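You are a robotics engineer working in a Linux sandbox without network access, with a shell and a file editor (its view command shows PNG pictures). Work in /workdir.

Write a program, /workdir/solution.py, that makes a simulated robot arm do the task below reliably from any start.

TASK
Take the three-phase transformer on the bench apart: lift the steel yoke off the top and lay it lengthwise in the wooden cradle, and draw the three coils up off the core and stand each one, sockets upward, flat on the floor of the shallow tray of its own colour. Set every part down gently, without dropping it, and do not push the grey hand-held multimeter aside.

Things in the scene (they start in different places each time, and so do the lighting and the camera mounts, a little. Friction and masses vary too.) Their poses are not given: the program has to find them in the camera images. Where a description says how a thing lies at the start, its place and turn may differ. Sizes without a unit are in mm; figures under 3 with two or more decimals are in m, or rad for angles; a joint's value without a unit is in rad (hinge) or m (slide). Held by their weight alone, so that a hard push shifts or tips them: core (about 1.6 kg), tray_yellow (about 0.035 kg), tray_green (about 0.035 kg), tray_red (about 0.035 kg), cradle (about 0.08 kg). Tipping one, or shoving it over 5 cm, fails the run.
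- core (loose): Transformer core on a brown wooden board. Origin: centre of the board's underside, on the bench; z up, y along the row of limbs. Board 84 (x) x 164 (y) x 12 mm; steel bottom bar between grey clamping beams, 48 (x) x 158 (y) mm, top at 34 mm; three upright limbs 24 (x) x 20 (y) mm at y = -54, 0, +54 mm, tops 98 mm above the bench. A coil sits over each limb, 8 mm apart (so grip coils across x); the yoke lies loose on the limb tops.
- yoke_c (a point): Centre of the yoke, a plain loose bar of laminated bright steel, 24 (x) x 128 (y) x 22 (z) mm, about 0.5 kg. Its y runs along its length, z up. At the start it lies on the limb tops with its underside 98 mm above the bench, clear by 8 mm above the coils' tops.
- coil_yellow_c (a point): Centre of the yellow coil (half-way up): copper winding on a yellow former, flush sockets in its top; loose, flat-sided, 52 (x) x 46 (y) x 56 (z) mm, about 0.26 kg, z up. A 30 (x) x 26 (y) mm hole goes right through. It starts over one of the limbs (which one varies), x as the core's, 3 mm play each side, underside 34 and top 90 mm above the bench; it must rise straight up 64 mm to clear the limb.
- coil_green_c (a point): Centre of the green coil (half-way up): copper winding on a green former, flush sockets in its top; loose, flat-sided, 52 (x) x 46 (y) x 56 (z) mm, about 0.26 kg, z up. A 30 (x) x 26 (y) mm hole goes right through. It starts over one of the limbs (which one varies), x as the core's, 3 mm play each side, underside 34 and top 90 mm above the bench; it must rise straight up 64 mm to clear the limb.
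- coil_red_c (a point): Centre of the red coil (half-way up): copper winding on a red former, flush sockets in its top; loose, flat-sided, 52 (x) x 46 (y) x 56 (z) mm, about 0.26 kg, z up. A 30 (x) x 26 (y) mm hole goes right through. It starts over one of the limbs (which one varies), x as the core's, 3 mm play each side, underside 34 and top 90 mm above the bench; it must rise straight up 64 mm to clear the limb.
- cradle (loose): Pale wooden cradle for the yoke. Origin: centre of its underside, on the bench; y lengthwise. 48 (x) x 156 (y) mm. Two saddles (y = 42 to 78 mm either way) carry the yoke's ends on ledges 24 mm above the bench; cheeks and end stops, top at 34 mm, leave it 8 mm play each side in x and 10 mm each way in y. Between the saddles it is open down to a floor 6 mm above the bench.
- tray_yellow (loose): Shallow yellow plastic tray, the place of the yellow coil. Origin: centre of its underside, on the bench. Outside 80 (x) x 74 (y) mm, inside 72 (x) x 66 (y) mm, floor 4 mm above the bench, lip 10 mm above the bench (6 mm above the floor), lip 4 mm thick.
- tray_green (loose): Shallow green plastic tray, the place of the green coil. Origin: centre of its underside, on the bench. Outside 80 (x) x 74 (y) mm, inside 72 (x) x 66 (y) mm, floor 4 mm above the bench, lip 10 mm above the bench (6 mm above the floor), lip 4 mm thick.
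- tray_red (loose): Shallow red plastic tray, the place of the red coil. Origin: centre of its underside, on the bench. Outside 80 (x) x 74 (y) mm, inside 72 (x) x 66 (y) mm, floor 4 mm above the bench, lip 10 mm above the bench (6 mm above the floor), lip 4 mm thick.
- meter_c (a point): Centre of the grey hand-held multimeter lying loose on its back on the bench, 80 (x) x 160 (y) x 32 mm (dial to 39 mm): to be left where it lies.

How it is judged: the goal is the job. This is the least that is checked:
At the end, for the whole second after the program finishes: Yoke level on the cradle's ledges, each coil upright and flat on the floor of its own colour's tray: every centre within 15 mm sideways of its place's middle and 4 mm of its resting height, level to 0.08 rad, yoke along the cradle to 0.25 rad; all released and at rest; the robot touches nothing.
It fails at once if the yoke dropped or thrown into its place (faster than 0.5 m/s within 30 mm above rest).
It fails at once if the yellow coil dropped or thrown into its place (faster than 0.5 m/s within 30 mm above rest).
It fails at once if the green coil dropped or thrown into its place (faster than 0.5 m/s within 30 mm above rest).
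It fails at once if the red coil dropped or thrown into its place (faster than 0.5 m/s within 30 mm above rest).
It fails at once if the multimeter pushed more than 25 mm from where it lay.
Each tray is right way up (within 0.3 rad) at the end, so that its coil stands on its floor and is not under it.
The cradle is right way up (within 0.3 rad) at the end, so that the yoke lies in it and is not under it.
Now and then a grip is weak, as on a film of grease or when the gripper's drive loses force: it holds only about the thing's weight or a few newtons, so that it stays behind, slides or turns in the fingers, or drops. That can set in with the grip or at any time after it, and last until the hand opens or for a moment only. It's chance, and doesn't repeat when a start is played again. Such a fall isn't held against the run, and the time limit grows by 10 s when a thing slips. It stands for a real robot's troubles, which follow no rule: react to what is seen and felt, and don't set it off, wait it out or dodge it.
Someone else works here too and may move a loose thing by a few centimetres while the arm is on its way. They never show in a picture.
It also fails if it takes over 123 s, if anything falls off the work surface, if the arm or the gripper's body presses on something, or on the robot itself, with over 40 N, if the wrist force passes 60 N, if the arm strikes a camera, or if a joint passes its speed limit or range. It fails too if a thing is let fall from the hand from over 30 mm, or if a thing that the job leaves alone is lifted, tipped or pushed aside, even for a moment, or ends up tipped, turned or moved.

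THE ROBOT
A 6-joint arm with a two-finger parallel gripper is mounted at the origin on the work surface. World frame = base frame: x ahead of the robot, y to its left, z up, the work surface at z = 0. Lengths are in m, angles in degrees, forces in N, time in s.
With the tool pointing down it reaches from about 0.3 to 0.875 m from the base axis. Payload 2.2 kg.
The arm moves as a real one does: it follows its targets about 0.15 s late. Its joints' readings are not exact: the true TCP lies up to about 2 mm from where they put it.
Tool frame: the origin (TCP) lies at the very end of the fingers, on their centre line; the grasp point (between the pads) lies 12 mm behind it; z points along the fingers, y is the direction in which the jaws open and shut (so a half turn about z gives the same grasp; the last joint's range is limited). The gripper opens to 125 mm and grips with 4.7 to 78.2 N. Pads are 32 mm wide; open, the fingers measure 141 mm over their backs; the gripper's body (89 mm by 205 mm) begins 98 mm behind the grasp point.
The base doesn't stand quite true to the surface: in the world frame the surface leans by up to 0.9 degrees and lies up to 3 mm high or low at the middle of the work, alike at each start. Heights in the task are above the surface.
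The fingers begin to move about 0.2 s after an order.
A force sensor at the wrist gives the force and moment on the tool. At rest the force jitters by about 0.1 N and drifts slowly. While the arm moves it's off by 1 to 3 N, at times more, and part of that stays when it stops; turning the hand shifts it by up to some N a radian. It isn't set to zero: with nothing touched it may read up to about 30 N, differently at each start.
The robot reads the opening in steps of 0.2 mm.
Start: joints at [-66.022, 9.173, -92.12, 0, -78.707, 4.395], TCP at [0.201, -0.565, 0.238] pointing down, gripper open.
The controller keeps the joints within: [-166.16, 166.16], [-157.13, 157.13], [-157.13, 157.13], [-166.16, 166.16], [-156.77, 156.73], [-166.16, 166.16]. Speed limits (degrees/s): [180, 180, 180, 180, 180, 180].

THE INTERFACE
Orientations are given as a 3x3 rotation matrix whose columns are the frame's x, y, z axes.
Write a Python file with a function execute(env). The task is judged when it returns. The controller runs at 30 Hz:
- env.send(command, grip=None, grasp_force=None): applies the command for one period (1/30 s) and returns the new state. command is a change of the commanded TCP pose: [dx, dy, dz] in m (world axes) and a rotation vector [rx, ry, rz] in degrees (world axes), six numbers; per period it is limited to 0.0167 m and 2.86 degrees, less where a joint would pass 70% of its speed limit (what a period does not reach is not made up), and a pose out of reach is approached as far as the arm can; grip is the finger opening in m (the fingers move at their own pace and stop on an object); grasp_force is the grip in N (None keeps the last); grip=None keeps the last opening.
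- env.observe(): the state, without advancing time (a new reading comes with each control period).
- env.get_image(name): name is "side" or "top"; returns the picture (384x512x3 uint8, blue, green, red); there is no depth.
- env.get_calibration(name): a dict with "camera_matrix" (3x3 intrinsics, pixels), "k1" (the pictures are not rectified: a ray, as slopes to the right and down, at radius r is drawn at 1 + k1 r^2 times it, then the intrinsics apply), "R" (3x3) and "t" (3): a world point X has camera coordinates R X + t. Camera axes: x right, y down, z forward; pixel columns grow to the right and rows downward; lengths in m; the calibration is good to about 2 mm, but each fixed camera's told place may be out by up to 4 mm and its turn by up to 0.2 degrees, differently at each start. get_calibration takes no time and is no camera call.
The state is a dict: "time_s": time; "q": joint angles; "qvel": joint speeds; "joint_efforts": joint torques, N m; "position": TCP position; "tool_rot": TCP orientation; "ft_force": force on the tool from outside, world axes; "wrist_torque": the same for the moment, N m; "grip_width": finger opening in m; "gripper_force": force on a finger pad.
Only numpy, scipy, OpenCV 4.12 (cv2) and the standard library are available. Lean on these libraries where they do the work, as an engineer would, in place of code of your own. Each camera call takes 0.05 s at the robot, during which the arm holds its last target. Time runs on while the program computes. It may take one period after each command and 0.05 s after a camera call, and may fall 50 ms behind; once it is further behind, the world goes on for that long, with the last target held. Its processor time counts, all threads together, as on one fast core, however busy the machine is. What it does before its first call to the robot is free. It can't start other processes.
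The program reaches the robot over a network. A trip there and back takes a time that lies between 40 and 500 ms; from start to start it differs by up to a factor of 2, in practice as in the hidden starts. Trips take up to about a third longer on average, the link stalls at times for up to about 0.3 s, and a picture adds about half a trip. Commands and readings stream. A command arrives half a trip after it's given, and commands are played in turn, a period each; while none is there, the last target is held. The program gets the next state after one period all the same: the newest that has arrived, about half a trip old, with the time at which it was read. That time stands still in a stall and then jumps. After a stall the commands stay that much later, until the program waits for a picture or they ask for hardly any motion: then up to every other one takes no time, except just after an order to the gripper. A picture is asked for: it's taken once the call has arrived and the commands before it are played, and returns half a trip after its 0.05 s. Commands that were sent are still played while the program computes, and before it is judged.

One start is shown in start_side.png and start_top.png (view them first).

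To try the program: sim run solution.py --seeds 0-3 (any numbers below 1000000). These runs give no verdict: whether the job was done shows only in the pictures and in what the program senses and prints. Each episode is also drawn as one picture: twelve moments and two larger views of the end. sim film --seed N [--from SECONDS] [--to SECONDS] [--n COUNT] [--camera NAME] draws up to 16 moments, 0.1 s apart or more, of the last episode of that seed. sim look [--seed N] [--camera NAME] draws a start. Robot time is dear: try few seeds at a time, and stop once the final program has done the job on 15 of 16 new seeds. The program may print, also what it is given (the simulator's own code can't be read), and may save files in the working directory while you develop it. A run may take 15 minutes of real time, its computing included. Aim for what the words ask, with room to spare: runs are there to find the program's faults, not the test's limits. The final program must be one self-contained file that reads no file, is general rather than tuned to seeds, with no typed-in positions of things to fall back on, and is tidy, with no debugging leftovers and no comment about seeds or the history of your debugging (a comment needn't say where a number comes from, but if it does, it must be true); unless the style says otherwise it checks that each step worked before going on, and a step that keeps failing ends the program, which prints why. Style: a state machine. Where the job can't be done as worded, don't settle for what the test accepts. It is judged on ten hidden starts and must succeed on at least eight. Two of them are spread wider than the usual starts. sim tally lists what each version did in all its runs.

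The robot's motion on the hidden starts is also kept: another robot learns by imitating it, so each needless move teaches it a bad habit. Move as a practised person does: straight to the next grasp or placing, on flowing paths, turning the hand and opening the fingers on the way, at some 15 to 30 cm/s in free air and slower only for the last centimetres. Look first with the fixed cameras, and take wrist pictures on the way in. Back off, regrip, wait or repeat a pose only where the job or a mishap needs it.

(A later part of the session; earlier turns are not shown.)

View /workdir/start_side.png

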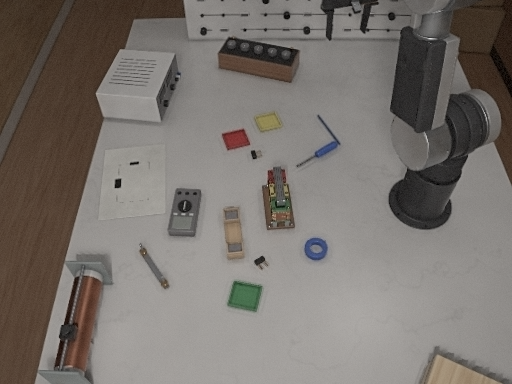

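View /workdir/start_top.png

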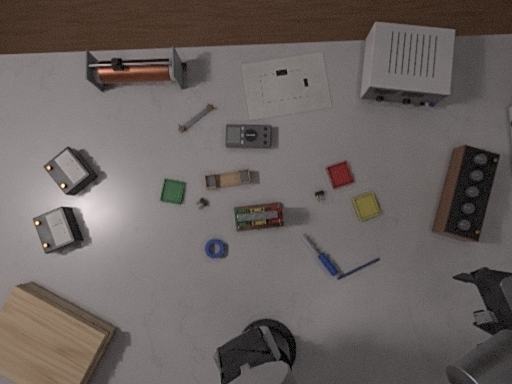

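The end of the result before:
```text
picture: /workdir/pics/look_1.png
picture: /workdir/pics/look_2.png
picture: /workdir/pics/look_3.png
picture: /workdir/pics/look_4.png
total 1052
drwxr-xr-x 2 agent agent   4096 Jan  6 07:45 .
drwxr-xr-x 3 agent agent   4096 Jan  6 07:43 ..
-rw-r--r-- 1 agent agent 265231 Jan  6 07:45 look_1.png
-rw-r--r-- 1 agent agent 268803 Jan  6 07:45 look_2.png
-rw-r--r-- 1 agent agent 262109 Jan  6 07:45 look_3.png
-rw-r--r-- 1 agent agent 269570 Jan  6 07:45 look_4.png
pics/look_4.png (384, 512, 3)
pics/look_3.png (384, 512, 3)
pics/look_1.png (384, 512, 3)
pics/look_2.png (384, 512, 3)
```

```bash
cd /workdir; mkdir -p data; cat > cap.py <<'E'
import pickle,time,os,glob,numpy as np
def execute(env):
    d={'cal':{n:env.get_calibration(n) for n in('top','side')},'st':env.observe(),'top':[],'side':[]}
    ts=[]
    for k in range(2):
        for n in('top','side'):
            d[n].append(env.get_image(n)); ts.append(env.observe()['time_s'])
    d['ts']=ts
    print(ts)
    i=len(glob.glob('data/cap_*'))
    if i==0: print(d['cal'],d['st'])
    pickle.dump(d,open(f'data/cap_{time.time():.3f}.pkl','wb'))
E
time sim run cap.py --seeds 0-7; ls data pics
```

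```text
seed 0: ran (1.92 s)
  peaks (forces smoothed over 0.04 s; joint_speed as a share of its limit): {'wrist_N': 0.83, 'joint_speed': 0.0}
  printed:
    [0.1167, 0.2583, 0.45, 0.5833]
seed 1: ran (1.78 s)
  peaks (forces smoothed over 0.04 s; joint_speed as a share of its limit): {'wrist_N': 0.83, 'joint_speed': 0.0}
  printed:
    [0.0917, 0.2167, 0.3417, 0.4583]
seed 2: ran (1.86 s)
  peaks (forces smoothed over 0.04 s; joint_speed as a share of its limit): {'wrist_N': 0.83, 'joint_speed': 0.0}
  printed:
    [0.1083, 0.25, 0.3917, 0.525]
seed 3: ran (1.76 s)
  peaks (forces smoothed over 0.04 s; joint_speed as a share of its limit): {'wrist_N': 0.83, 'joint_speed': 0.0}
  printed:
    [0.1, 0.2083, 0.3167, 0.4417]
    {'top': {'camera_matrix': array([[361.90847469,   0.        , 256.55717798],
           [  0.        , 361.90847469, 192.09463987],
           [  0.        ,   0.        ,   1.        ]]), 'k1': 0.003732446557835415, 'R': array([[ 0.02324769, -0.99960107, -0.01603889],
           [-0.99774288, -0.02218755, -0.06337868],
           [ 0.06299753,  0.01747609, -0.99786066]]), 't': array([0.01095759, 0.52503722, 1.2255044 ])}, 'side': {'camera_matrix': array([[479.39629126,   0.        , 253.49884809],
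           [  0.        , 479.39629126, 192.71749731],
           [  0.        ,   0.        ,   1.        ]]), 'k1': -0.12365073673656951, 'R': array([[-0.99776271, -0.06600091,  0.01065162],
           [-0.05723799,  0.76099878, -0.64622339],
           [ 0.03454546, -0.64538728, -0.76307396]]), 't': array([0.52302079, 0.1067293 , 1.47242669])}} {'time_s': 0.0, 'q': array([-66.01696309,   9.52479157, -92.69180904,   0.13285321,
           -78.68912758,   4.39439692]), 'qvel': array([-0.13089163,  0.44471063, -0.58967894,  0.17556089, -0.19377394,
           -0.08523356]), 'joint_efforts': array([-2.39414286e-03, -3.94410884e+01,  3.00007788e+01, -1.78165870e+00,
           -1.11213100e-01, -2.60963554e-03]), 'position': array([ 0.1997334 , -0.55981261,  0.22940576]), 'tool_rot': array([[ 0.33478472, -0.94228461, -0.00434751],
           [-0.9421599 , -0.3348113 ,  0.01536624],
           [-0.01593497, -0.00104834, -0.99987248]]), 'ft_force': array([ 3.44056054, -0.02844995,  0.29275698]), 'wrist_torque': array([-0.0098446 , -0.04368277,  0.03278178]), 'gripper_force': 0.0, 'grip_width': 0.12509499999999998}
seed 4: ran (1.76 s)
  peaks (forces smoothed over 0.04 s; joint_speed as a share of its limit): {'wrist_N': 0.83, 'joint_speed': 0.0}
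  printed:
    [0.1, 0.2167, 0.325, 0.4333]
seed 5: ran (2.07 s)
  peaks (forces smoothed over 0.04 s; joint_speed as a share of its limit): {'wrist_N': 0.83, 'joint_speed': 0.0}
  printed:
    [0.1167, 0.4667, 0.6083, 0.75]
seed 6: ran (1.81 s)
  peaks (forces smoothed over 0.04 s; joint_speed as a share of its limit): {'wrist_N': 0.83, 'joint_speed': 0.0}
  printed:
    [0.0917, 0.2667, 0.375, 0.4917]
seed 7: ran (1.87 s)
  peaks (forces smoothed over 0.04 s; joint_speed as a share of its limit): {'wrist_N': 0.83, 'joint_speed': 0.0}
  printed:
    [0.1083, 0.2667, 0.4083, 0.5333]
8 run
data:
cap_1799221533.440.pkl
cap_1799221533.459.pkl
cap_1799221533.679.pkl
cap_1799221533.686.pkl
cap_1799221537.129.pkl
cap_1799221537.165.pkl
cap_1799221537.315.pkl
cap_1799221537.439.pkl

pics:
look_1.png
look_2.png
look_3.png
look_4.png

real	0m7.057s
user	0m0.018s
sys	0m0.009s
```

```bash
cd /workdir; cat > /tmp/m.py <<'E'
import pickle,glob,cv2,numpy as np
fs=sorted(glob.glob('data/cap_*'))
D=[pickle.load(open(f,'rb')) for f in fs]
for n in('top','side'):
    ims=[d[n][0] for d in D]
    cv2.imwrite(f'/tmp/all_{n}.png',np.vstack([np.hstack(ims[i:i+3]+[ims[0]*0]*(3-len(ims[i:i+3]))) for i in (0,3,6)]))
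for d in D:
    print(d['ts'][0],[ (np.round(-c['R'].T@c['t'],3),round(c['k1'],3),round(c['camera_matrix'][0,0])) for c in d['cal'].values()], np.std(d['top'][0].astype(float)-d['top'][1])/1.41, d['st']['position'].round(3))
E
python3 /tmp/m.py
```

View /tmp/all_top.png

View /tmp/all_side.png

```text
0.1 [(array([4.460e-01, 1.000e-03, 1.256e+00]), 0.004, 362), (array([0.477, 0.904, 1.187]), -0.124, 479)] 2.7112204841886562 [ 0.2   -0.56   0.229]
0.0917 [(array([0.423, 0.   , 1.252]), 0.004, 362), (array([0.497, 0.896, 1.201]), -0.124, 479)] 2.842635856830245 [ 0.2   -0.56   0.229]
0.1167 [(array([ 0.438, -0.009,  1.229]), 0.004, 362), (array([0.498, 0.882, 1.187]), -0.124, 479)] 2.708618396346852 [ 0.2   -0.56   0.229]
0.1083 [(array([0.433, 0.018, 1.255]), 0.004, 362), (array([0.493, 0.899, 1.223]), -0.124, 479)] 2.907737875292165 [ 0.2   -0.56   0.229]
0.1 [(array([ 0.424, -0.013,  1.256]), 0.004, 362), (array([0.513, 0.87 , 1.215]), -0.124, 479)] 2.7725728020063882 [ 0.2   -0.56   0.229]
0.1083 [(array([ 0.421, -0.008,  1.235]), 0.004, 362), (array([0.48 , 0.876, 1.206]), -0.124, 479)] 2.7971420759979226 [ 0.2   -0.56   0.229]
0.1167 [(array([0.432, 0.013, 1.243]), 0.004, 362), (array([0.481, 0.893, 1.206]), -0.124, 479)] 2.8869619929704387 [ 0.2   -0.56   0.229]
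0.0917 [(array([ 0.46 , -0.014,  1.244]), 0.004, 362), (array([0.499, 0.88 , 1.199]), -0.124, 479)] 3.264566183504859 [ 0.2   -0.56   0.229]
```

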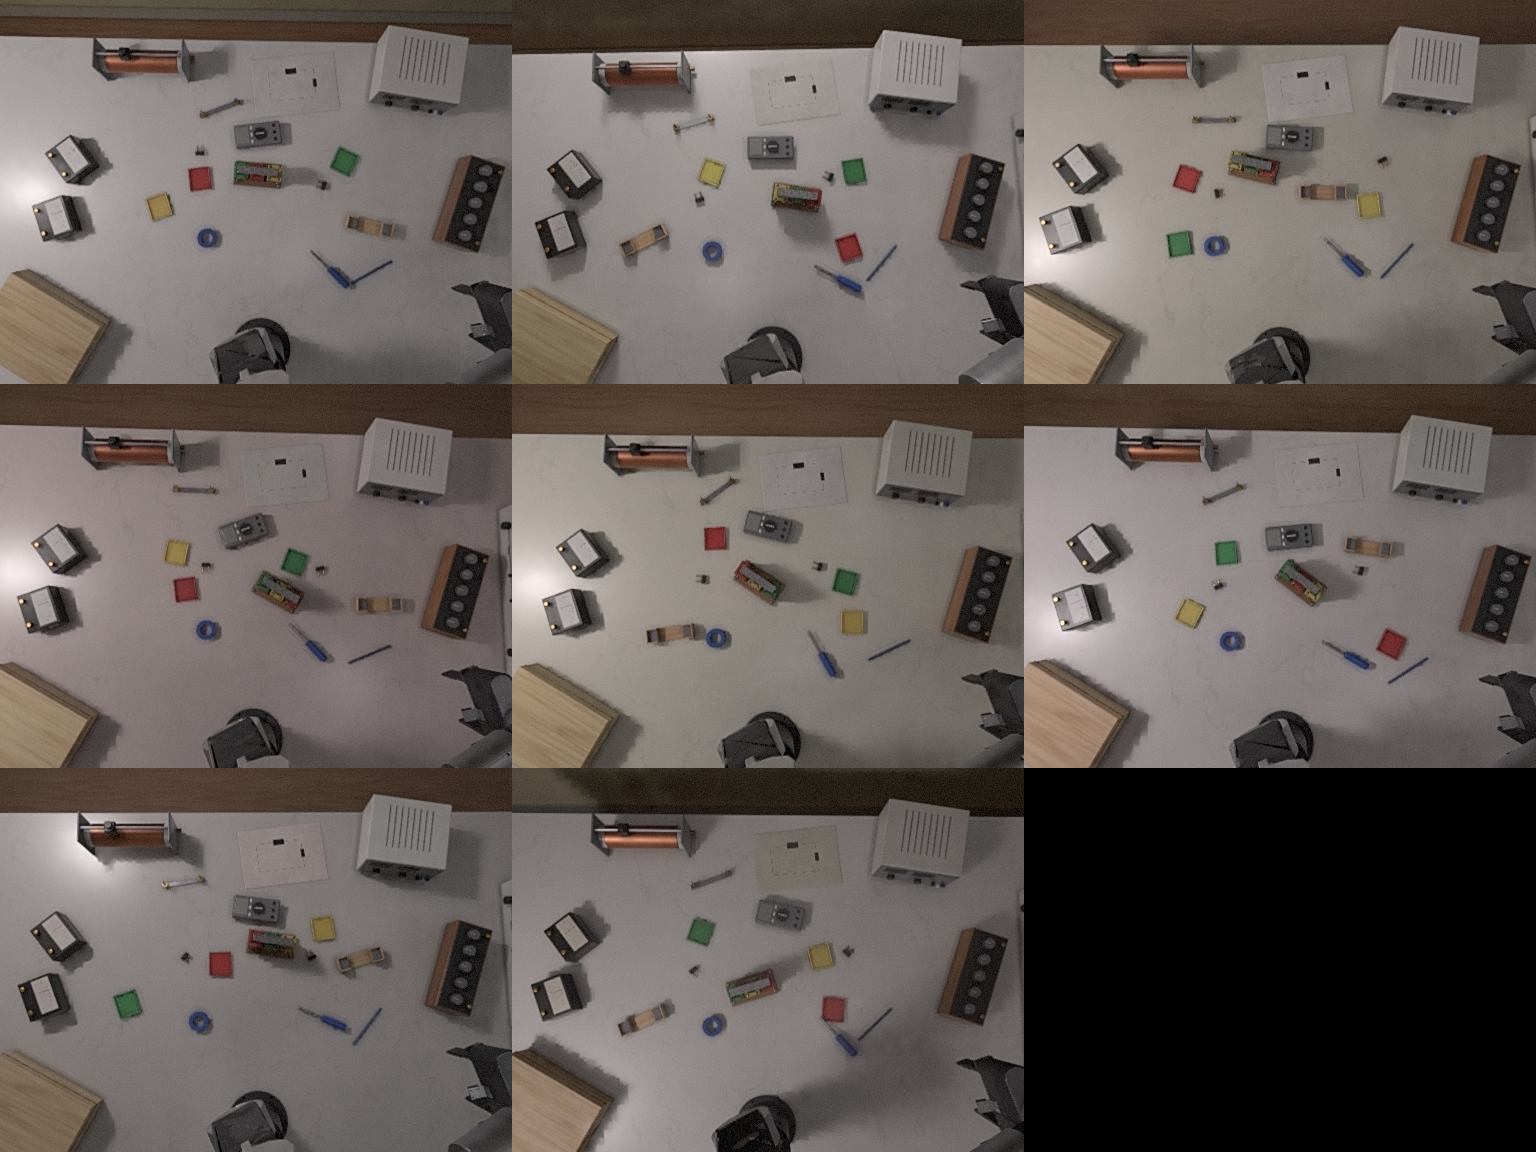

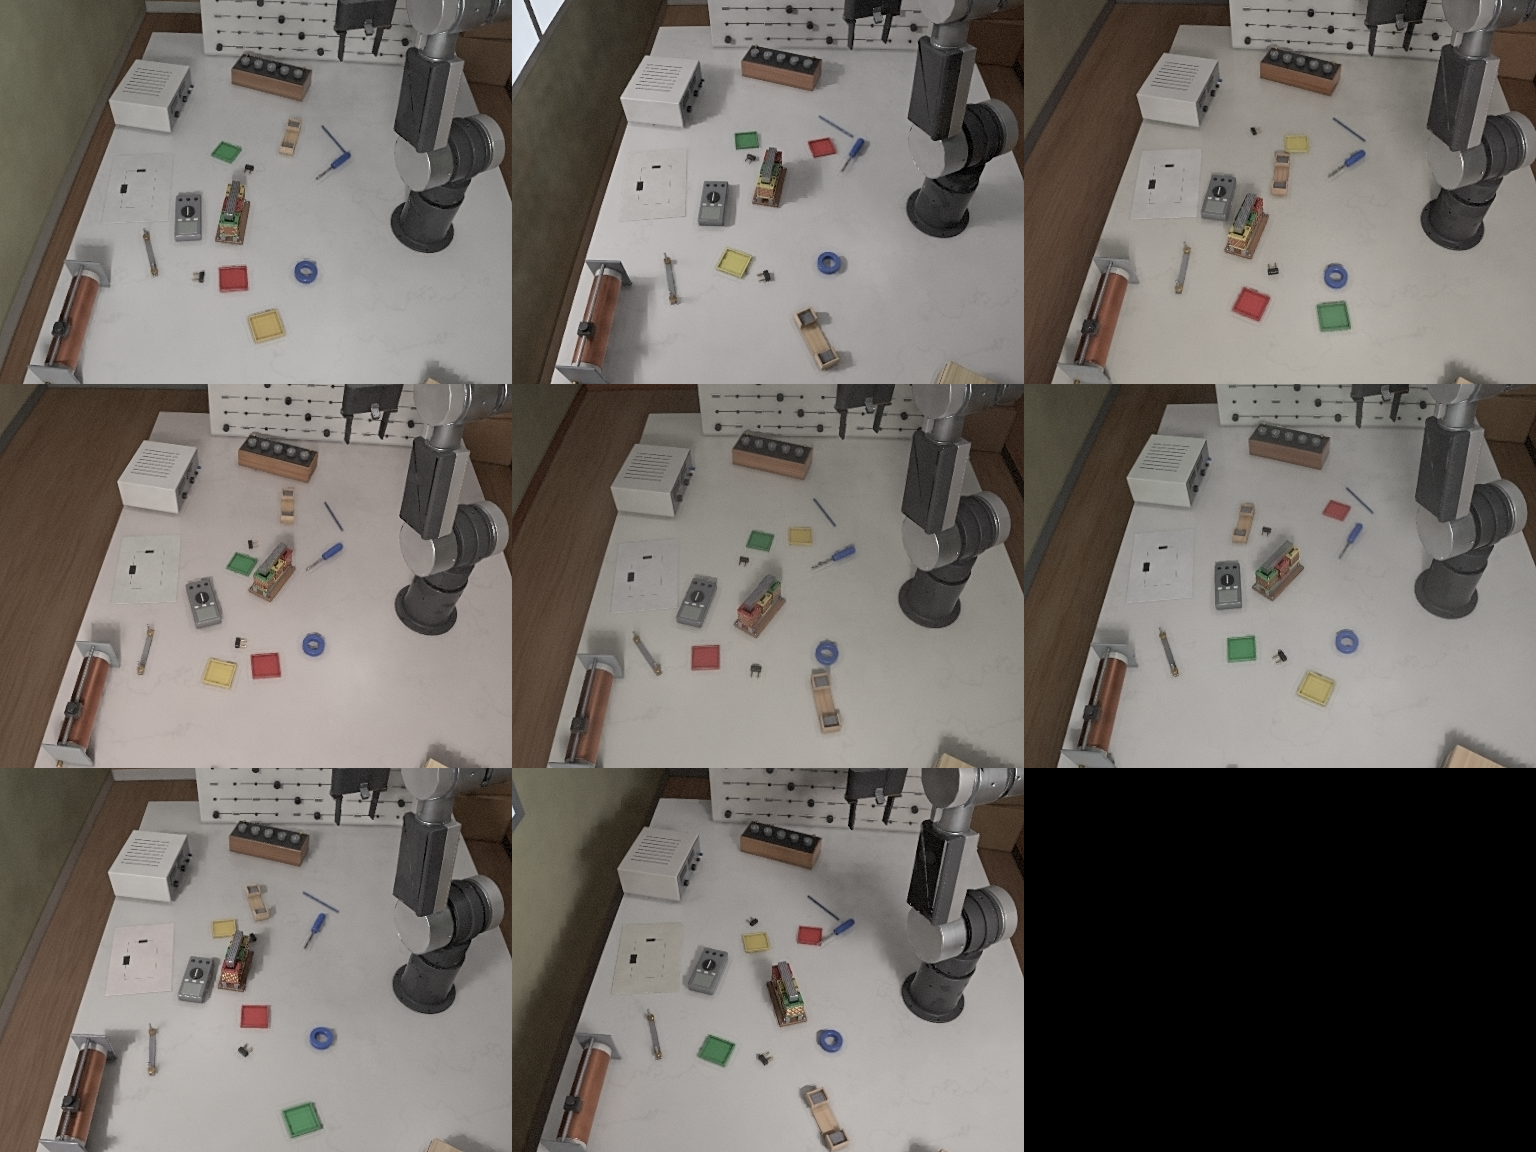

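```bash
cd /workdir; python3 - <<'E'
import glob,os,pickle,numpy as np
fs=sorted(glob.glob('data/cap_*'))
for f,s in zip(fs,[3,1,0,2,4,7,5,6]): os.rename(f,f'data/s{s}.pkl')
d=pickle.load(open('data/s3.pkl','rb'));c=d['cal']['top']
for uv in [(260,250),(140,260),(150,140),(310,125),(385,170),(290,215)]:
    r=c['R'].T@np.linalg.inv(c['camera_matrix'])@[*uv,1];o=-c['R'].T@c['t'];print(uv,(o-r*o[2]/r[2]).round(3))
E
cat > probe.py <<'E'
import pickle,numpy as np
from scipy.spatial.transform import Rotation as Ro
def execute(env):
    log=[];ims=[]
    cal={n:env.get_calibration(n) for n in('top','side')}
    s=env.observe()
    S={'p':s['position'].copy(),'R':Ro.from_matrix(s['tool_rot'])}
    def step(p,R,g=None,tag=''):
        s=env.send(np.r_[p-S['p'],(R*S['R'].inv()).as_rotvec(degrees=True)],g)
        S['p']=p.copy();S['R']=R;log.append((p.copy(),R.as_matrix(),s,tag,g));return s
    def down(y): return Ro.from_euler('z',y,degrees=True)*Ro.from_euler('x',180,degrees=True)
    def move(p,R,g=None,v=0.25):
        p=np.array(p,float);p0=S['p'];R0=S['R'];w=(R*R0.inv()).as_rotvec()
        n=int(30*max(np.linalg.norm(p-p0)/v*1.5,np.linalg.norm(w)*1.5,0.4))
        for i in range(1,n+1):
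            u=i/n;u=u*u*(3-2*u);step(p0+(p-p0)*u,Ro.from_rotvec(w*u)*R0,g,'move')
    def hold(n,g=None):
        for i in range(n): s=step(S['p'],S['R'],g,'hold')
        return s
    def pic(): ims.append((env.get_image('top'),env.get_image('side'),env.observe()))
    pic();hold(15)
    R=down(-90)
    for k,(x,y) in enumerate([(0.58,-0.43),(0.72,-0.18),(0.33,0.0),(0.69,0.38),(0.30,0.41)]):
        move([x,y,0.16],R,0.08 if k%2 else 0.0);hold(10);pic()
        move([x,y,0.025],R,0.03);s=hold(15);pic()
        f0=s['ft_force'][2]
        for i in range(150):
            s=step(S['p']-[0,0,0.0004],R,None,'probe')
            if s['ft_force'][2]-f0>5:break
        s=hold(6);print(s['position'],S['p'],s['ft_force'][2]-f0)
        move([x,y,0.16],R)
    pickle.dump((log,ims,cal),open('data/probe.pkl','wb'))
E
sim run probe.py --seeds 3
```

```text
(260, 250) [0.326 0.007 0.   ]
(140, 260) [0.282 0.42  0.   ]
(150, 140) [0.701 0.403 0.   ]
(310, 125) [ 0.766 -0.159  0.   ]
(385, 170) [ 0.612 -0.421  0.   ]
(290, 215) [ 0.449 -0.094  0.   ]
seed 3: ran (45.72 s)
  peaks (forces smoothed over 0.04 s; joint_speed as a share of its limit): {'wrist_N': 27.8, 'joint_speed': 0.2}; upsets: ['cradle was moved 25 mm at 1.7 s']
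  printed:
    [ 0.58162822 -0.43554517 -0.00169293] [ 0.58   -0.43   -0.0138] 13.035165687235711
    [ 0.72165276 -0.18554365 -0.00074833] [ 0.72  -0.18  -0.013] 12.911345829978773
    [ 0.33150118 -0.00550589  0.00125225] [ 0.33    0.     -0.0102] 23.95671004969345
    [0.69169666 0.37454884 0.00302992] [ 0.69    0.38   -0.0094] 12.684236706812838
    [0.30143097 0.40458865 0.00440844] [ 0.3     0.41   -0.0074] 21.067636564006662
seed 3 drawn, picture: /workdir/pics/film_9_3.png
1 run
```

View /workdir/pics/film_9_3.png

```bash
cd /workdir; python3 -c "import matplotlib; print(matplotlib.__version__)"; cat > /tmp/a.py <<'E'
import pickle,numpy as np,cv2
from scipy.spatial.transform import Rotation as Ro
np.set_printoptions(precision=2,suppress=True,linewidth=200)
log,ims,cal=pickle.load(open('data/probe.pkl','rb'))
for i,(p,R,s,tag,g) in enumerate(log[:230]):
    if i%3==0 or tag=='probe': print(i,tag,round(s['time_s'],3),p*1e3,(s['position']-p)*1e3,Ro.from_matrix(s['tool_rot']@R.T).as_rotvec(degrees=True),s['ft_force'],g,round(s['grip_width'],4))
cv2.imwrite('/tmp/p.png',np.vstack([np.hstack([ims[i][0],ims[i][1],ims[i+1][1]]) for i in (1,3,7)]))
E
python3 /tmp/a.py
```

View /tmp/p.png

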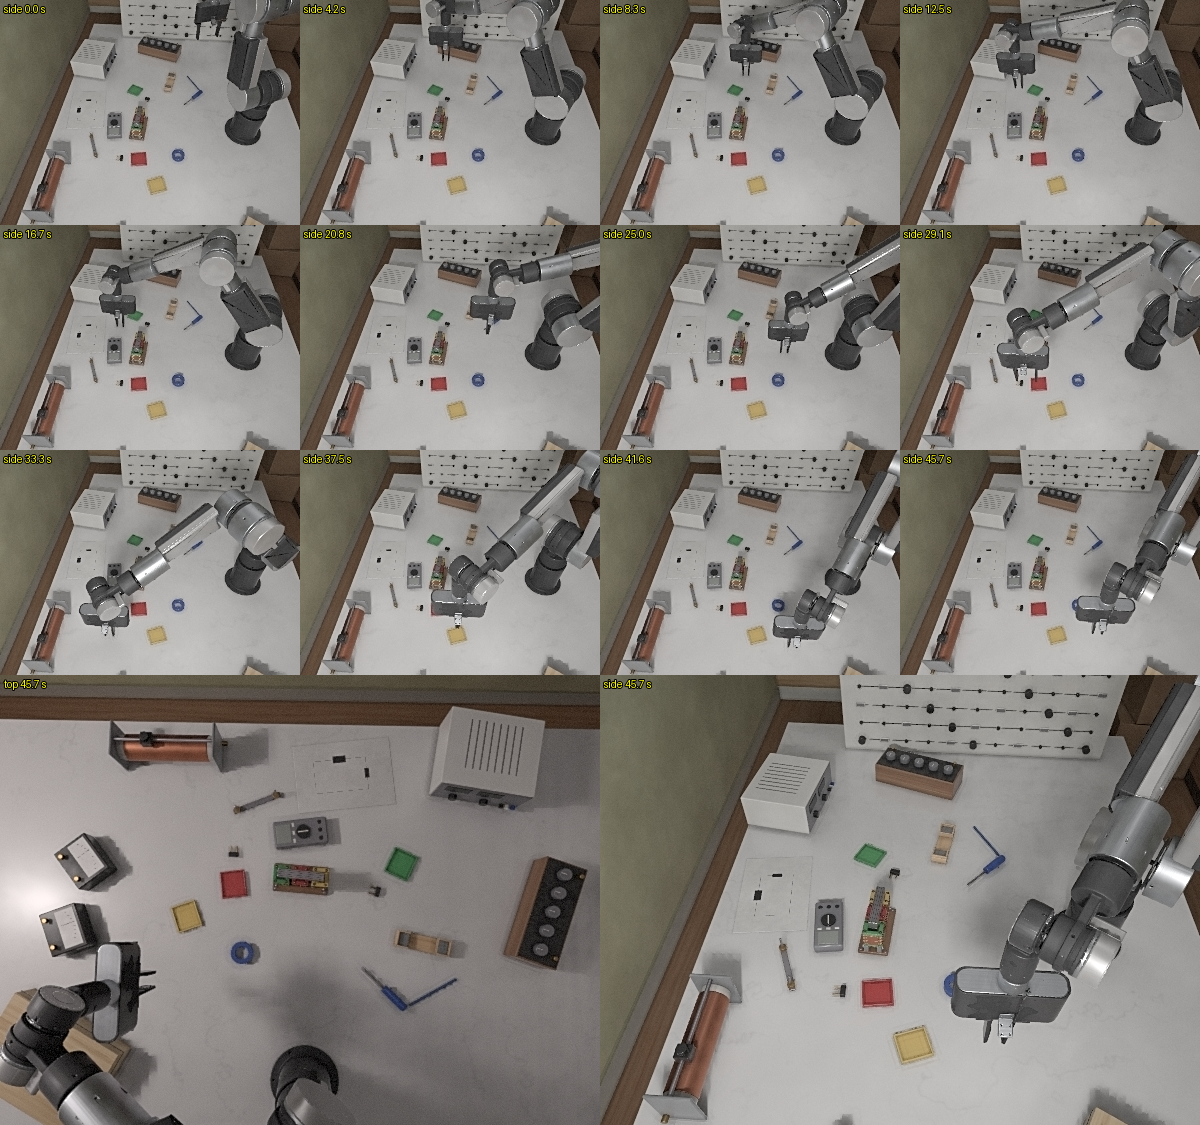

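```text
0 hold 0.242 [ 199.73 -559.81  229.41] [-0.18  0.27 -0.42] [ 0.05  0.02 -0.01] [ 2.86  0.36 -0.51] None 0.1251
3 hold 0.342 [ 199.73 -559.81  229.41] [-0.06  0.04 -0.08] [ 0.01  0.   -0.  ] [ 2.98  0.01 -0.01] None 0.1251
6 hold 0.442 [ 199.73 -559.81  229.41] [-0.16  0.25 -0.36] [ 0.04  0.02 -0.01] [ 3.39  0.31 -0.42] None 0.1251
9 hold 0.533 [ 199.73 -559.81  229.41] [-0.09  0.08 -0.12] [ 0.01  0.01 -0.  ] [ 3.4  -0.35  0.06] None 0.1251
12 hold 0.642 [ 199.73 -559.81  229.41] [-0.15  0.23 -0.34] [ 0.04  0.02 -0.  ] [ 3.3   0.08 -0.38] None 0.1251
15 move 0.742 [ 199.95 -559.74  229.37] [-0.31  0.01 -0.1 ] [0.02 0.01 0.  ] [ 3.22 -0.18 -0.17] 0.0 0.1251
18 move 0.833 [ 203.03 -558.69  228.8 ] [-3.44 -0.93  0.3 ] [0.04 0.01 0.16] [ 3.34  0.24 -0.59] 0.0 0.1251
21 move 0.942 [ 209.55 -556.46  227.61] [-9.68 -3.2   1.74] [0.03 0.03 0.35] [ 2.5  -0.27 -0.85] 0.0 0.1251
24 move 1.033 [ 219.19 -553.17  225.86] [-15.9   -6.66   5.38] [-0.15  0.    0.65] [ 2.3   0.61 -1.08] 0.0 0.1139
27 move 1.133 [ 231.62 -548.93  223.59] [-20.66 -10.79   9.74] [-0.5  -0.11  0.97] [ 2.73  0.12 -0.43] 0.0 0.0885
30 move 1.242 [ 246.53 -543.84  220.86] [-24.17 -13.03  12.28] [-0.67 -0.17  1.23] [3.03 0.23 0.55] 0.0 0.0589
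33 move 1.333 [ 263.6  -538.01  217.75] [-29.05 -15.82  15.2 ] [-0.84 -0.24  1.56] [ 3.08 -0.79  0.88] 0.0 0.0335
36 move 1.442 [ 282.53 -531.55  214.29] [-31.65 -16.71  15.84] [-0.83 -0.23  1.71] [4.05 0.03 0.43] 0.0 0.0063
39 move 1.542 [ 302.98 -524.57  210.56] [-35.02 -17.55  16.1 ] [-0.8  -0.2   1.89] [ 2.74 -2.23 -1.14] 0.0 0.0008
42 move 1.642 [ 324.65 -517.17  206.61] [-37.84 -18.07  16.12] [-0.74 -0.16  2.04] [ 2.26 -0.2   0.08] 0.0 0.0004
45 move 1.742 [ 347.22 -509.47  202.49] [-39.84 -18.86  16.58] [-0.75 -0.15  2.16] [ 4.56 -1.86  1.17] 0.0 0.0004
48 move 1.833 [ 370.36 -501.56  198.26] [-43.15 -19.99  17.16] [-0.74 -0.12  2.34] [ 3.08 -2.1   0.36] 0.0 0.0004
51 move 1.942 [ 393.77 -493.57  193.99] [-42.19 -19.59  16.9 ] [-0.73 -0.1   2.3 ] [ 4.4  -2.38 -0.44] 0.0 0.0004
54 move 2.042 [ 417.13 -485.6   189.73] [-42.47 -19.65  16.87] [-0.73 -0.07  2.32] [ 1.61 -0.7   0.39] 0.0 0.0004
57 move 2.133 [ 440.12 -477.75  185.53] [-44.08 -20.14  17.04] [-0.71 -0.05  2.41] [ 2.81 -0.87  0.69] 0.0 0.0004
60 move 2.233 [ 462.42 -470.14  181.46] [-43.15 -19.71  16.73] [-0.71 -0.01  2.38] [ 4.17 -1.02  0.46] 0.0 0.0004
63 move 2.342 [ 483.72 -462.87  177.57] [-39.72 -18.42  15.94] [-0.71  0.02  2.21] [ 4.17  0.45 -0.86] 0.0 0.0004
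66 move 2.442 [ 503.7  -456.05  173.93] [-37.61 -17.59  15.36] [-0.7   0.05  2.11] [ 3.27 -1.31  0.88] 0.0 0.0004
69 move 2.542 [ 522.04 -449.79  170.58] [-34.89 -16.53  14.69] [-0.7   0.07  1.98] [ 2.72 -0.8   0.3 ] 0.0 0.0004
72 move 2.642 [ 538.43 -444.19  167.59] [-31.53 -15.28  13.84] [-0.7   0.1   1.82] [ 5.68  1.05 -2.13] 0.0 0.0004
75 move 2.742 [ 552.55 -439.37  165.01] [-27.3  -14.02  12.91] [-0.74  0.08  1.63] [4.42 0.24 0.18] 0.0 0.0004
78 move 2.833 [ 564.09 -435.43  162.9 ] [-23.63 -13.1   12.13] [-0.78  0.03  1.47] [4.18 0.08 0.33] 0.0 0.0004
81 move 2.942 [ 572.72 -432.49  161.33] [-17.19 -10.79  10.76] [-0.79  0.05  1.15] [ 3.38 -0.54 -1.31] 0.0 0.0004
84 move 3.042 [ 578.13 -430.64  160.34] [-11.83  -9.06  10.04] [-0.81  0.08  0.84] [ 3.37 -1.04 -0.7 ] 0.0 0.0004
87 move 3.142 [ 580. -430.  160.] [-5.69 -7.45  9.52] [-0.86  0.07  0.48] [ 3.37 -0.11 -0.28] 0.0 0.0004
90 hold 3.233 [ 580. -430.  160.] [-1.22 -6.09  9.  ] [-0.88  0.06  0.23] [ 4.05 -0.73 -0.45] None 0.0004
93 hold 3.342 [ 580. -430.  160.] [ 0.52 -5.71  8.93] [-0.9   0.07  0.07] [ 3.4  -0.68 -0.66] None 0.0004
96 hold 3.433 [ 580. -430.  160.] [ 0.77 -5.95  9.25] [-0.92  0.06  0.  ] [ 3.18 -0.46 -0.18] None 0.0004
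99 move 3.783 [ 580.   -430.    157.34] [ 1.2  -5.7  11.85] [-0.92  0.06  0.  ] [ 3.32 -0.45 -0.19] 0.03 0.0004
102 move 3.883 [ 580.   -430.    144.86] [ 1.27 -5.61 24.1 ] [-0.91  0.08  0.01] [ 3.29 -0.19 -0.06] 0.03 0.0004
105 move 3.975 [ 580. -430.  125.] [ 3.06 -6.74 41.07] [-1.07 -0.15  0.02] [ 3.98 -1.45  2.49] 0.03 0.0016
108 move 4.083 [ 580.   -430.    100.92] [ 2.96 -6.48 50.57] [-1.04 -0.12  0.03] [ 3.55 -0.16  1.27] 0.03 0.0227
111 move 4.183 [ 580.   -430.     75.78] [ 1.86 -5.71 54.1 ] [-0.92  0.04  0.02] [ 4.44  0.02 -1.17] 0.03 0.0292
114 move 4.283 [ 580.   -430.     52.75] [ 1.33 -5.32 52.88] [-0.86  0.12  0.02] [ 4.68 -0.37 -0.07] 0.03 0.0299
117 move 4.383 [ 580. -430.   35.] [ 0.96 -4.97 46.01] [-0.81  0.18  0.01] [ 3.13 -0.94 -0.55] 0.03 0.0299
120 move 4.483 [ 580.   -430.     25.68] [ 0.25 -4.56 32.89] [-0.75  0.26  0.01] [ 3.39  0.46 -0.81] 0.03 0.0299
123 hold 4.583 [ 580. -430.   25.] [-0.4  -4.17 16.97] [-0.71  0.33  0.01] [ 3.73  0.07 -1.33] None 0.0299
126 hold 4.675 [ 580. -430.   25.] [-0.23 -4.34 10.15] [-0.74  0.3   0.01] [ 3.3  -0.02 -1.57] None 0.0299
129 hold 4.783 [ 580. -430.   25.] [ 1.68 -5.72 10.32] [-0.93  0.05  0.03] [ 3.71 -0.86 -0.09] None 0.0299
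132 hold 4.883 [ 580. -430.   25.] [ 1.85 -5.85 10.02] [-0.95  0.02  0.03] [ 3.37  0.1  -0.47] None 0.0299
135 hold 4.983 [ 580. -430.   25.] [ 1.83 -5.87 10.08] [-0.96  0.02  0.03] [ 3.21 -0.16 -0.43] None 0.0299
137 probe 5.283 [ 580.  -430.    24.6] [ 1.71 -5.75 10.14] [-0.95  0.02  0.03] [ 3.66 -0.36 -0.65] None 0.0299
138 probe 5.325 [ 580.  -430.    24.2] [ 1.67 -5.76 10.49] [-0.95  0.02  0.03] [ 3.7  -0.35 -0.28] None 0.0299
139 probe 5.358 [ 580.  -430.    23.8] [ 1.62 -5.72 10.74] [-0.95  0.03  0.03] [ 3.73 -0.37 -0.18] None 0.0299
140 probe 5.392 [ 580.  -430.    23.4] [ 1.55 -5.66 11.01] [-0.94  0.04  0.03] [ 3.49 -0.33 -0.17] None 0.0299
141 probe 5.425 [ 580. -430.   23.] [ 1.56 -5.64 11.24] [-0.94  0.04  0.03] [ 3.37 -0.1  -0.07] None 0.0299
142 probe 5.458 [ 580.  -430.    22.6] [ 1.59 -5.63 11.34] [-0.94  0.04  0.03] [ 3.64 -0.36 -0.09] None 0.0299
143 probe 5.483 [ 580.  -430.    22.2] [ 1.58 -5.67 11.48] [-0.94  0.04  0.03] [ 3.61 -0.45 -0.15] None 0.0299
144 probe 5.517 [ 580.  -430.    21.8] [ 1.52 -5.64 11.46] [-0.94  0.05  0.03] [ 3.46 -0.15 -0.31] None 0.0299
145 probe 5.558 [ 580.  -430.    21.4] [ 1.42 -5.6  11.33] [-0.93  0.06  0.03] [ 3.92 -0.41 -0.54] None 0.0299
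146 probe 5.592 [ 580. -430.   21.] [ 1.37 -5.53 11.28] [-0.92  0.07  0.03] [ 3.61 -0.33 -0.34] None 0.0299
147 probe 5.617 [ 580.  -430.    20.6] [ 1.34 -5.52 11.35] [-0.92  0.07  0.03] [ 3.72 -0.27 -0.38] None 0.0299
148 probe 5.658 [ 580.  -430.    20.2] [ 1.38 -5.5  11.25] [-0.92  0.07  0.03] [ 3.54 -0.39 -0.23] None 0.0299
149 probe 5.692 [ 580.  -430.    19.8] [ 1.35 -5.51 11.25] [-0.92  0.07  0.03] [ 3.41 -0.23 -0.15] None 0.0299
150 probe 5.725 [ 580.  -430.    19.4] [ 1.35 -5.54 11.25] [-0.92  0.07  0.03] [ 3.56 -0.54  0.31] None 0.0299
151 probe 5.758 [ 580. -430.   19.] [ 1.34 -5.52 11.25] [-0.92  0.07  0.03] [ 3.77 -0.26  0.05] None 0.0299
152 probe 5.792 [ 580.  -430.    18.6] [ 1.36 -5.51 11.27] [-0.92  0.07  0.03] [ 3.5  -0.36 -0.38] None 0.0299
153 probe 5.825 [ 580.  -430.    18.2] [ 1.36 -5.51 11.28] [-0.92  0.07  0.03] [ 3.83 -0.26 -0.22] None 0.0299
154 probe 5.85 [ 580.  -430.    17.8] [ 1.36 -5.53 11.38] [-0.92  0.07  0.03] [ 3.58 -0.3  -0.32] None 0.0299
155 probe 5.883 [ 580.  -430.    17.4] [ 1.38 -5.54 11.42] [-0.92  0.07  0.03] [ 3.31  0.2  -0.29] None 0.0299
156 probe 5.917 [ 580. -430.   17.] [ 1.39 -5.54 11.4 ] [-0.92  0.07  0.03] [ 3.13 -0.18 -0.36] None 0.0299
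157 probe 5.95 [ 580.  -430.    16.6] [ 1.37 -5.52 11.39] [-0.92  0.07  0.03] [ 3.66 -0.33 -0.24] None 0.0299
158 probe 5.992 [ 580.  -430.    16.2] [ 1.37 -5.51 11.29] [-0.92  0.07  0.03] [ 3.28 -0.18 -0.26] None 0.0299
159 probe 6.025 [ 580.  -430.    15.8] [ 1.39 -5.5  11.31] [-0.92  0.07  0.03] [ 3.33 -0.44 -0.25] None 0.0299
160 probe 6.05 [ 580.  -430.    15.4] [ 1.39 -5.51 11.42] [-0.92  0.07  0.03] [ 3.37 -0.47  0.  ] None 0.0299
161 probe 6.092 [ 580. -430.   15.] [ 1.39 -5.5  11.31] [-0.92  0.07  0.03] [ 3.46 -0.32 -0.16] None 0.0299
162 probe 6.125 [ 580.  -430.    14.6] [ 1.39 -5.52 11.31] [-0.92  0.06  0.02] [ 3.6  -0.58 -0.39] None 0.0299
163 probe 6.15 [ 580.  -430.    14.2] [ 1.41 -5.51 11.42] [-0.92  0.06  0.03] [ 3.36 -0.36 -0.47] None 0.0299
164 probe 6.192 [ 580.  -430.    13.8] [ 1.39 -5.55 11.33] [-0.92  0.06  0.03] [ 3.72 -0.39  0.01] None 0.0299
165 probe 6.225 [ 580.  -430.    13.4] [ 1.37 -5.52 11.31] [-0.92  0.07  0.03] [ 3.19 -0.28 -0.31] None 0.0299
166 probe 6.258 [ 580. -430.   13.] [ 1.39 -5.52 11.33] [-0.92  0.06  0.03] [ 3.56  0.15 -0.01] None 0.0299
167 probe 6.292 [ 580.  -430.    12.6] [ 1.4  -5.51 11.34] [-0.92  0.06  0.03] [ 3.36 -0.05 -0.18] None 0.0299
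168 probe 6.325 [ 580.  -430.    12.2] [ 1.38 -5.49 11.31] [-0.92  0.07  0.03] [ 3.36 -0.27 -0.17] None 0.0299
169 probe 6.35 [ 580.  -430.    11.8] [ 1.37 -5.53 11.41] [-0.92  0.07  0.03] [ 3.51  0.15 -0.46] None 0.0299
170 probe 6.392 [ 580.  -430.    11.4] [ 1.41 -5.51 11.33] [-0.92  0.06  0.03] [ 3.63 -0.12 -0.41] None 0.0299
171 probe 6.425 [ 580. -430.   11.] [ 1.41 -5.51 11.34] [-0.92  0.06  0.02] [ 3.66 -0.38 -0.34] None 0.0299
172 probe 6.458 [ 580.  -430.    10.6] [ 1.42 -5.53 11.35] [-0.92  0.06  0.02] [ 3.69 -0.47 -0.2 ] None 0.0299
173 probe 6.492 [ 580.  -430.    10.2] [ 1.4  -5.54 11.35] [-0.92  0.06  0.02] [ 3.55 -0.42 -0.16] None 0.0299
174 probe 6.525 [ 580.  -430.     9.8] [ 1.37 -5.5  11.3 ] [-0.92  0.07  0.02] [ 3.13 -0.32 -0.31] None 0.0299
175 probe 6.558 [ 580.  -430.     9.4] [ 1.39 -5.51 11.32] [-0.92  0.06  0.03] [ 3.48 -0.28 -0.09] None 0.0299
176 probe 6.592 [ 580. -430.    9.] [ 1.38 -5.5  11.31] [-0.92  0.07  0.03] [ 3.67 -0.19  0.22] None 0.0299
177 probe 6.625 [ 580.  -430.     8.6] [ 1.4  -5.5  11.32] [-0.92  0.06  0.03] [ 3.58  0.05 -0.09] None 0.0299
178 probe 6.65 [ 580.  -430.     8.2] [ 1.43 -5.48 11.45] [-0.92  0.06  0.03] [ 3.66  0.08 -0.28] None 0.0299
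179 probe 6.692 [ 580.  -430.     7.8] [ 1.4  -5.5  11.33] [-0.92  0.06  0.03] [ 3.43  0.11 -0.32] None 0.0299
180 probe 6.725 [ 580.  -430.     7.4] [ 1.39 -5.48 11.31] [-0.91  0.06  0.03] [ 3.77 -0.07 -0.27] None 0.0299
181 probe 6.75 [ 580. -430.    7.] [ 1.4  -5.49 11.44] [-0.92  0.06  0.03] [ 3.81  0.05 -0.02] None 0.0299
182 probe 6.783 [ 580.  -430.     6.6] [ 1.41 -5.5  11.43] [-0.92  0.06  0.02] [ 3.85 -0.31 -0.2 ] None 0.0299
183 probe 6.825 [ 580.  -430.     6.2] [ 1.41 -5.49 11.32] [-0.92  0.06  0.02] [ 3.34 -0.36 -0.52] None 0.0299
184 probe 6.858 [ 580.  -430.     5.8] [ 1.39 -5.49 11.29] [-0.91  0.06  0.02] [ 3.4  -0.04 -0.43] None 0.0299
185 probe 6.883 [ 580.  -430.     5.4] [ 1.41 -5.5  11.43] [-0.92  0.06  0.03] [ 3.43 -0.42 -0.56] None 0.0299
186 probe 6.925 [ 580. -430.    5.] [ 1.41 -5.48 11.32] [-0.91  0.06  0.03] [ 3.6  -0.31 -0.21] None 0.0299
187 probe 6.958 [ 580.  -430.     4.6] [ 1.41 -5.49 11.31] [-0.92  0.06  0.02] [ 3.5  -0.03 -0.1 ] None 0.0299
188 probe 6.992 [ 580.  -430.     4.2] [ 1.4  -5.49 11.31] [-0.91  0.06  0.02] [ 3.89 -0.45 -0.52] None 0.0299
189 probe 7.025 [ 580.  -430.     3.8] [ 1.41 -5.47 11.31] [-0.91  0.06  0.03] [ 3.6  -0.65 -0.41] None 0.0299
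190 probe 7.058 [ 580.  -430.     3.4] [ 1.39 -5.49 11.33] [-0.91  0.06  0.03] [ 3.7  -0.45 -0.07] None 0.0299
191 probe 7.083 [ 580. -430.    3.] [ 1.43 -5.48 11.44] [-0.91  0.06  0.03] [ 3.72 -0.43 -0.22] None 0.0299
192 probe 7.125 [ 580.  -430.     2.6] [ 1.39 -5.47 11.31] [-0.91  0.06  0.03] [ 3.68 -0.38 -0.71] None 0.0299
193 probe 7.158 [ 580.  -430.     2.2] [ 1.43 -5.49 11.32] [-0.91  0.06  0.02] [ 3.5  -0.57 -0.35] None 0.0299
194 probe 7.183 [ 580.  -430.     1.8] [ 1.39 -5.5  11.42] [-0.91  0.06  0.02] [ 3.55 -0.37 -0.35] None 0.0299
195 probe 7.225 [ 580.  -430.     1.4] [ 1.4  -5.49 11.32] [-0.91  0.06  0.02] [ 3.87 -0.23 -0.36] None 0.0299
196 probe 7.258 [ 580. -430.    1.] [ 1.43 -5.48 11.34] [-0.91  0.06  0.02] [ 3.67 -0.46 -0.5 ] None 0.0299
197 probe 7.283 [ 580.  -430.     0.6] [ 1.42 -5.48 11.42] [-0.91  0.06  0.02] [ 3.75 -0.66 -0.21] None 0.0299
198 probe 7.317 [ 580.  -430.     0.2] [ 1.41 -5.44 11.42] [-0.91  0.06  0.02] [ 3.32 -0.42 -0.32] None 0.0299
199 probe 7.317 [ 580.  -430.    -0.2] [ 1.41 -5.44 11.82] [-0.91  0.06  0.02] [ 3.32 -0.42 -0.32] None 0.0299
200 probe 7.317 [ 580.  -430.    -0.6] [ 1.41 -5.44 12.22] [-0.91  0.06  0.02] [ 3.32 -0.42 -0.32] None 0.0299
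201 probe 7.425 [ 580. -430.   -1.] [ 1.41 -5.49 11.33] [-0.91  0.06  0.02] [ 3.49 -0.17 -0.22] None 0.0299
202 probe 7.458 [ 580.  -430.    -1.4] [ 1.38 -5.45 11.32] [-0.91  0.06  0.03] [ 3.31 -0.39 -0.39] None 0.0299
203 probe 7.492 [ 580.  -430.    -1.8] [ 1.32 -5.39 11.42] [-0.9   0.07  0.03] [ 3.59 -0.47 -0.32] None 0.0299
204 probe 7.525 [ 580.  -430.    -2.2] [ 1.3  -5.41 11.56] [-0.9   0.07  0.02] [ 3.63 -0.44 -0.61] None 0.0299
205 probe 7.558 [ 580.  -430.    -2.6] [ 1.38 -5.43 11.75] [-0.91  0.07  0.02] [ 3.62 -0.48 -0.37] None 0.0299
206 probe 7.583 [ 580. -430.   -3.] [ 1.46 -5.49 12.01] [-0.92  0.06  0.02] [ 3.64 -0.56 -0.28] None 0.0299
207 probe 7.617 [ 580.  -430.    -3.4] [ 1.53 -5.54 12.12] [-0.92  0.05  0.02] [ 3.55 -0.47 -0.21] None 0.0299
208 probe 7.658 [ 580.  -430.    -3.8] [ 1.55 -5.53 12.08] [-0.92  0.04  0.02] [ 3.4  -0.63 -0.25] None 0.0299
209 probe 7.692 [ 580.  -430.    -4.2] [ 1.53 -5.52 12.11] [-0.92  0.05  0.02] [ 3.35 -0.52 -0.36] None 0.0299
210 probe 7.717 [ 580.  -430.    -4.6] [ 1.5  -5.52 12.2 ] [-0.92  0.05  0.02] [ 3.37 -0.73 -0.23] None 0.0299
211 probe 7.758 [ 580. -430.   -5.] [ 1.44 -5.47 12.04] [-0.91  0.06  0.02] [ 3.31 -0.45 -0.2 ] None 0.0299
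212 probe 7.783 [ 580.  -430.    -5.4] [ 1.41 -5.44 12.09] [-0.91  0.06  0.02] [ 3.34 -0.71 -0.21] None 0.0299
213 probe 7.825 [ 580.  -430.    -5.8] [ 1.4  -5.42 11.97] [-0.91  0.06  0.02] [ 3.35 -0.67 -0.12] None 0.0299
214 probe 7.858 [ 580.  -430.    -6.2] [ 1.39 -5.41 11.97] [-0.91  0.06  0.03] [ 3.27 -0.63 -0.18] None 0.0299
215 probe 7.883 [ 580.  -430.    -6.6] [ 1.4  -5.42 12.09] [-0.91  0.06  0.02] [ 3.53 -0.59  0.18] None 0.0299
216 probe 7.925 [ 580. -430.   -7.] [ 1.42 -5.44 12.01] [-0.91  0.06  0.02] [ 3.31 -0.55 -0.05] None 0.0299
217 probe 7.958 [ 580.  -430.    -7.4] [ 1.39 -5.44 11.98] [-0.91  0.06  0.02] [ 3.45 -0.46 -0.05] None 0.0299
218 probe 7.983 [ 580.  -430.    -7.8] [ 1.44 -5.45 12.11] [-0.91  0.06  0.02] [ 3.25 -0.43 -0.16] None 0.0299
219 probe 8.017 [ 580.  -430.    -8.2] [ 1.45 -5.44 12.12] [-0.91  0.06  0.02] [ 3.29 -0.43  0.07] None 0.0299
220 probe 8.05 [ 580.  -430.    -8.6] [ 1.43 -5.44 12.13] [-0.91  0.06  0.02] [ 3.63 -0.55 -0.11] None 0.0299
221 probe 8.092 [ 580. -430.   -9.] [ 1.42 -5.46 12.01] [-0.91  0.06  0.02] [ 3.65 -0.32 -0.01] None 0.0299
222 probe 8.125 [ 580.  -430.    -9.4] [ 1.44 -5.46 12.03] [-0.91  0.05  0.02] [ 3.66 -0.67 -0.01] None 0.0299
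223 probe 8.158 [ 580.  -430.    -9.8] [ 1.43 -5.42 11.99] [-0.91  0.06  0.02] [ 3.33 -0.5  -0.39] None 0.0299
224 probe 8.183 [ 580.  -430.   -10.2] [ 1.41 -5.42 12.08] [-0.91  0.06  0.02] [ 3.48 -0.87 -0.26] None 0.0299
225 probe 8.225 [ 580.  -430.   -10.6] [ 1.41 -5.42 12.  ] [-0.91  0.06  0.02] [ 3.33 -0.39 -0.36] None 0.0299
226 probe 8.258 [ 580. -430.  -11.] [ 1.41 -5.43 12.  ] [-0.91  0.06  0.02] [ 2.91 -0.06 -0.1 ] None 0.0299
227 probe 8.292 [ 580.  -430.   -11.4] [ 1.45 -5.43 12.02] [-0.91  0.05  0.02] [ 3.36 -0.21  0.01] None 0.0299
228 probe 8.325 [ 580.  -430.   -11.8] [ 1.42 -5.44 12.02] [-0.91  0.06  0.02] [ 3.55 -0.48 -0.2 ] None 0.0299
229 probe 8.35 [ 580.  -430.   -12.2] [ 1.42 -5.42 12.1 ] [-0.91  0.06  0.02] [ 3.77 -0.46 -0.14] None 0.0299
Traceback (most recent call last):
  File "<string>", line 1, in <module>
    import matplotlib; print(matplotlib.__version__)
    ^^^^^^^^^^^^^^^^^
ModuleNotFoundError: No module named 'matplotlib'
```

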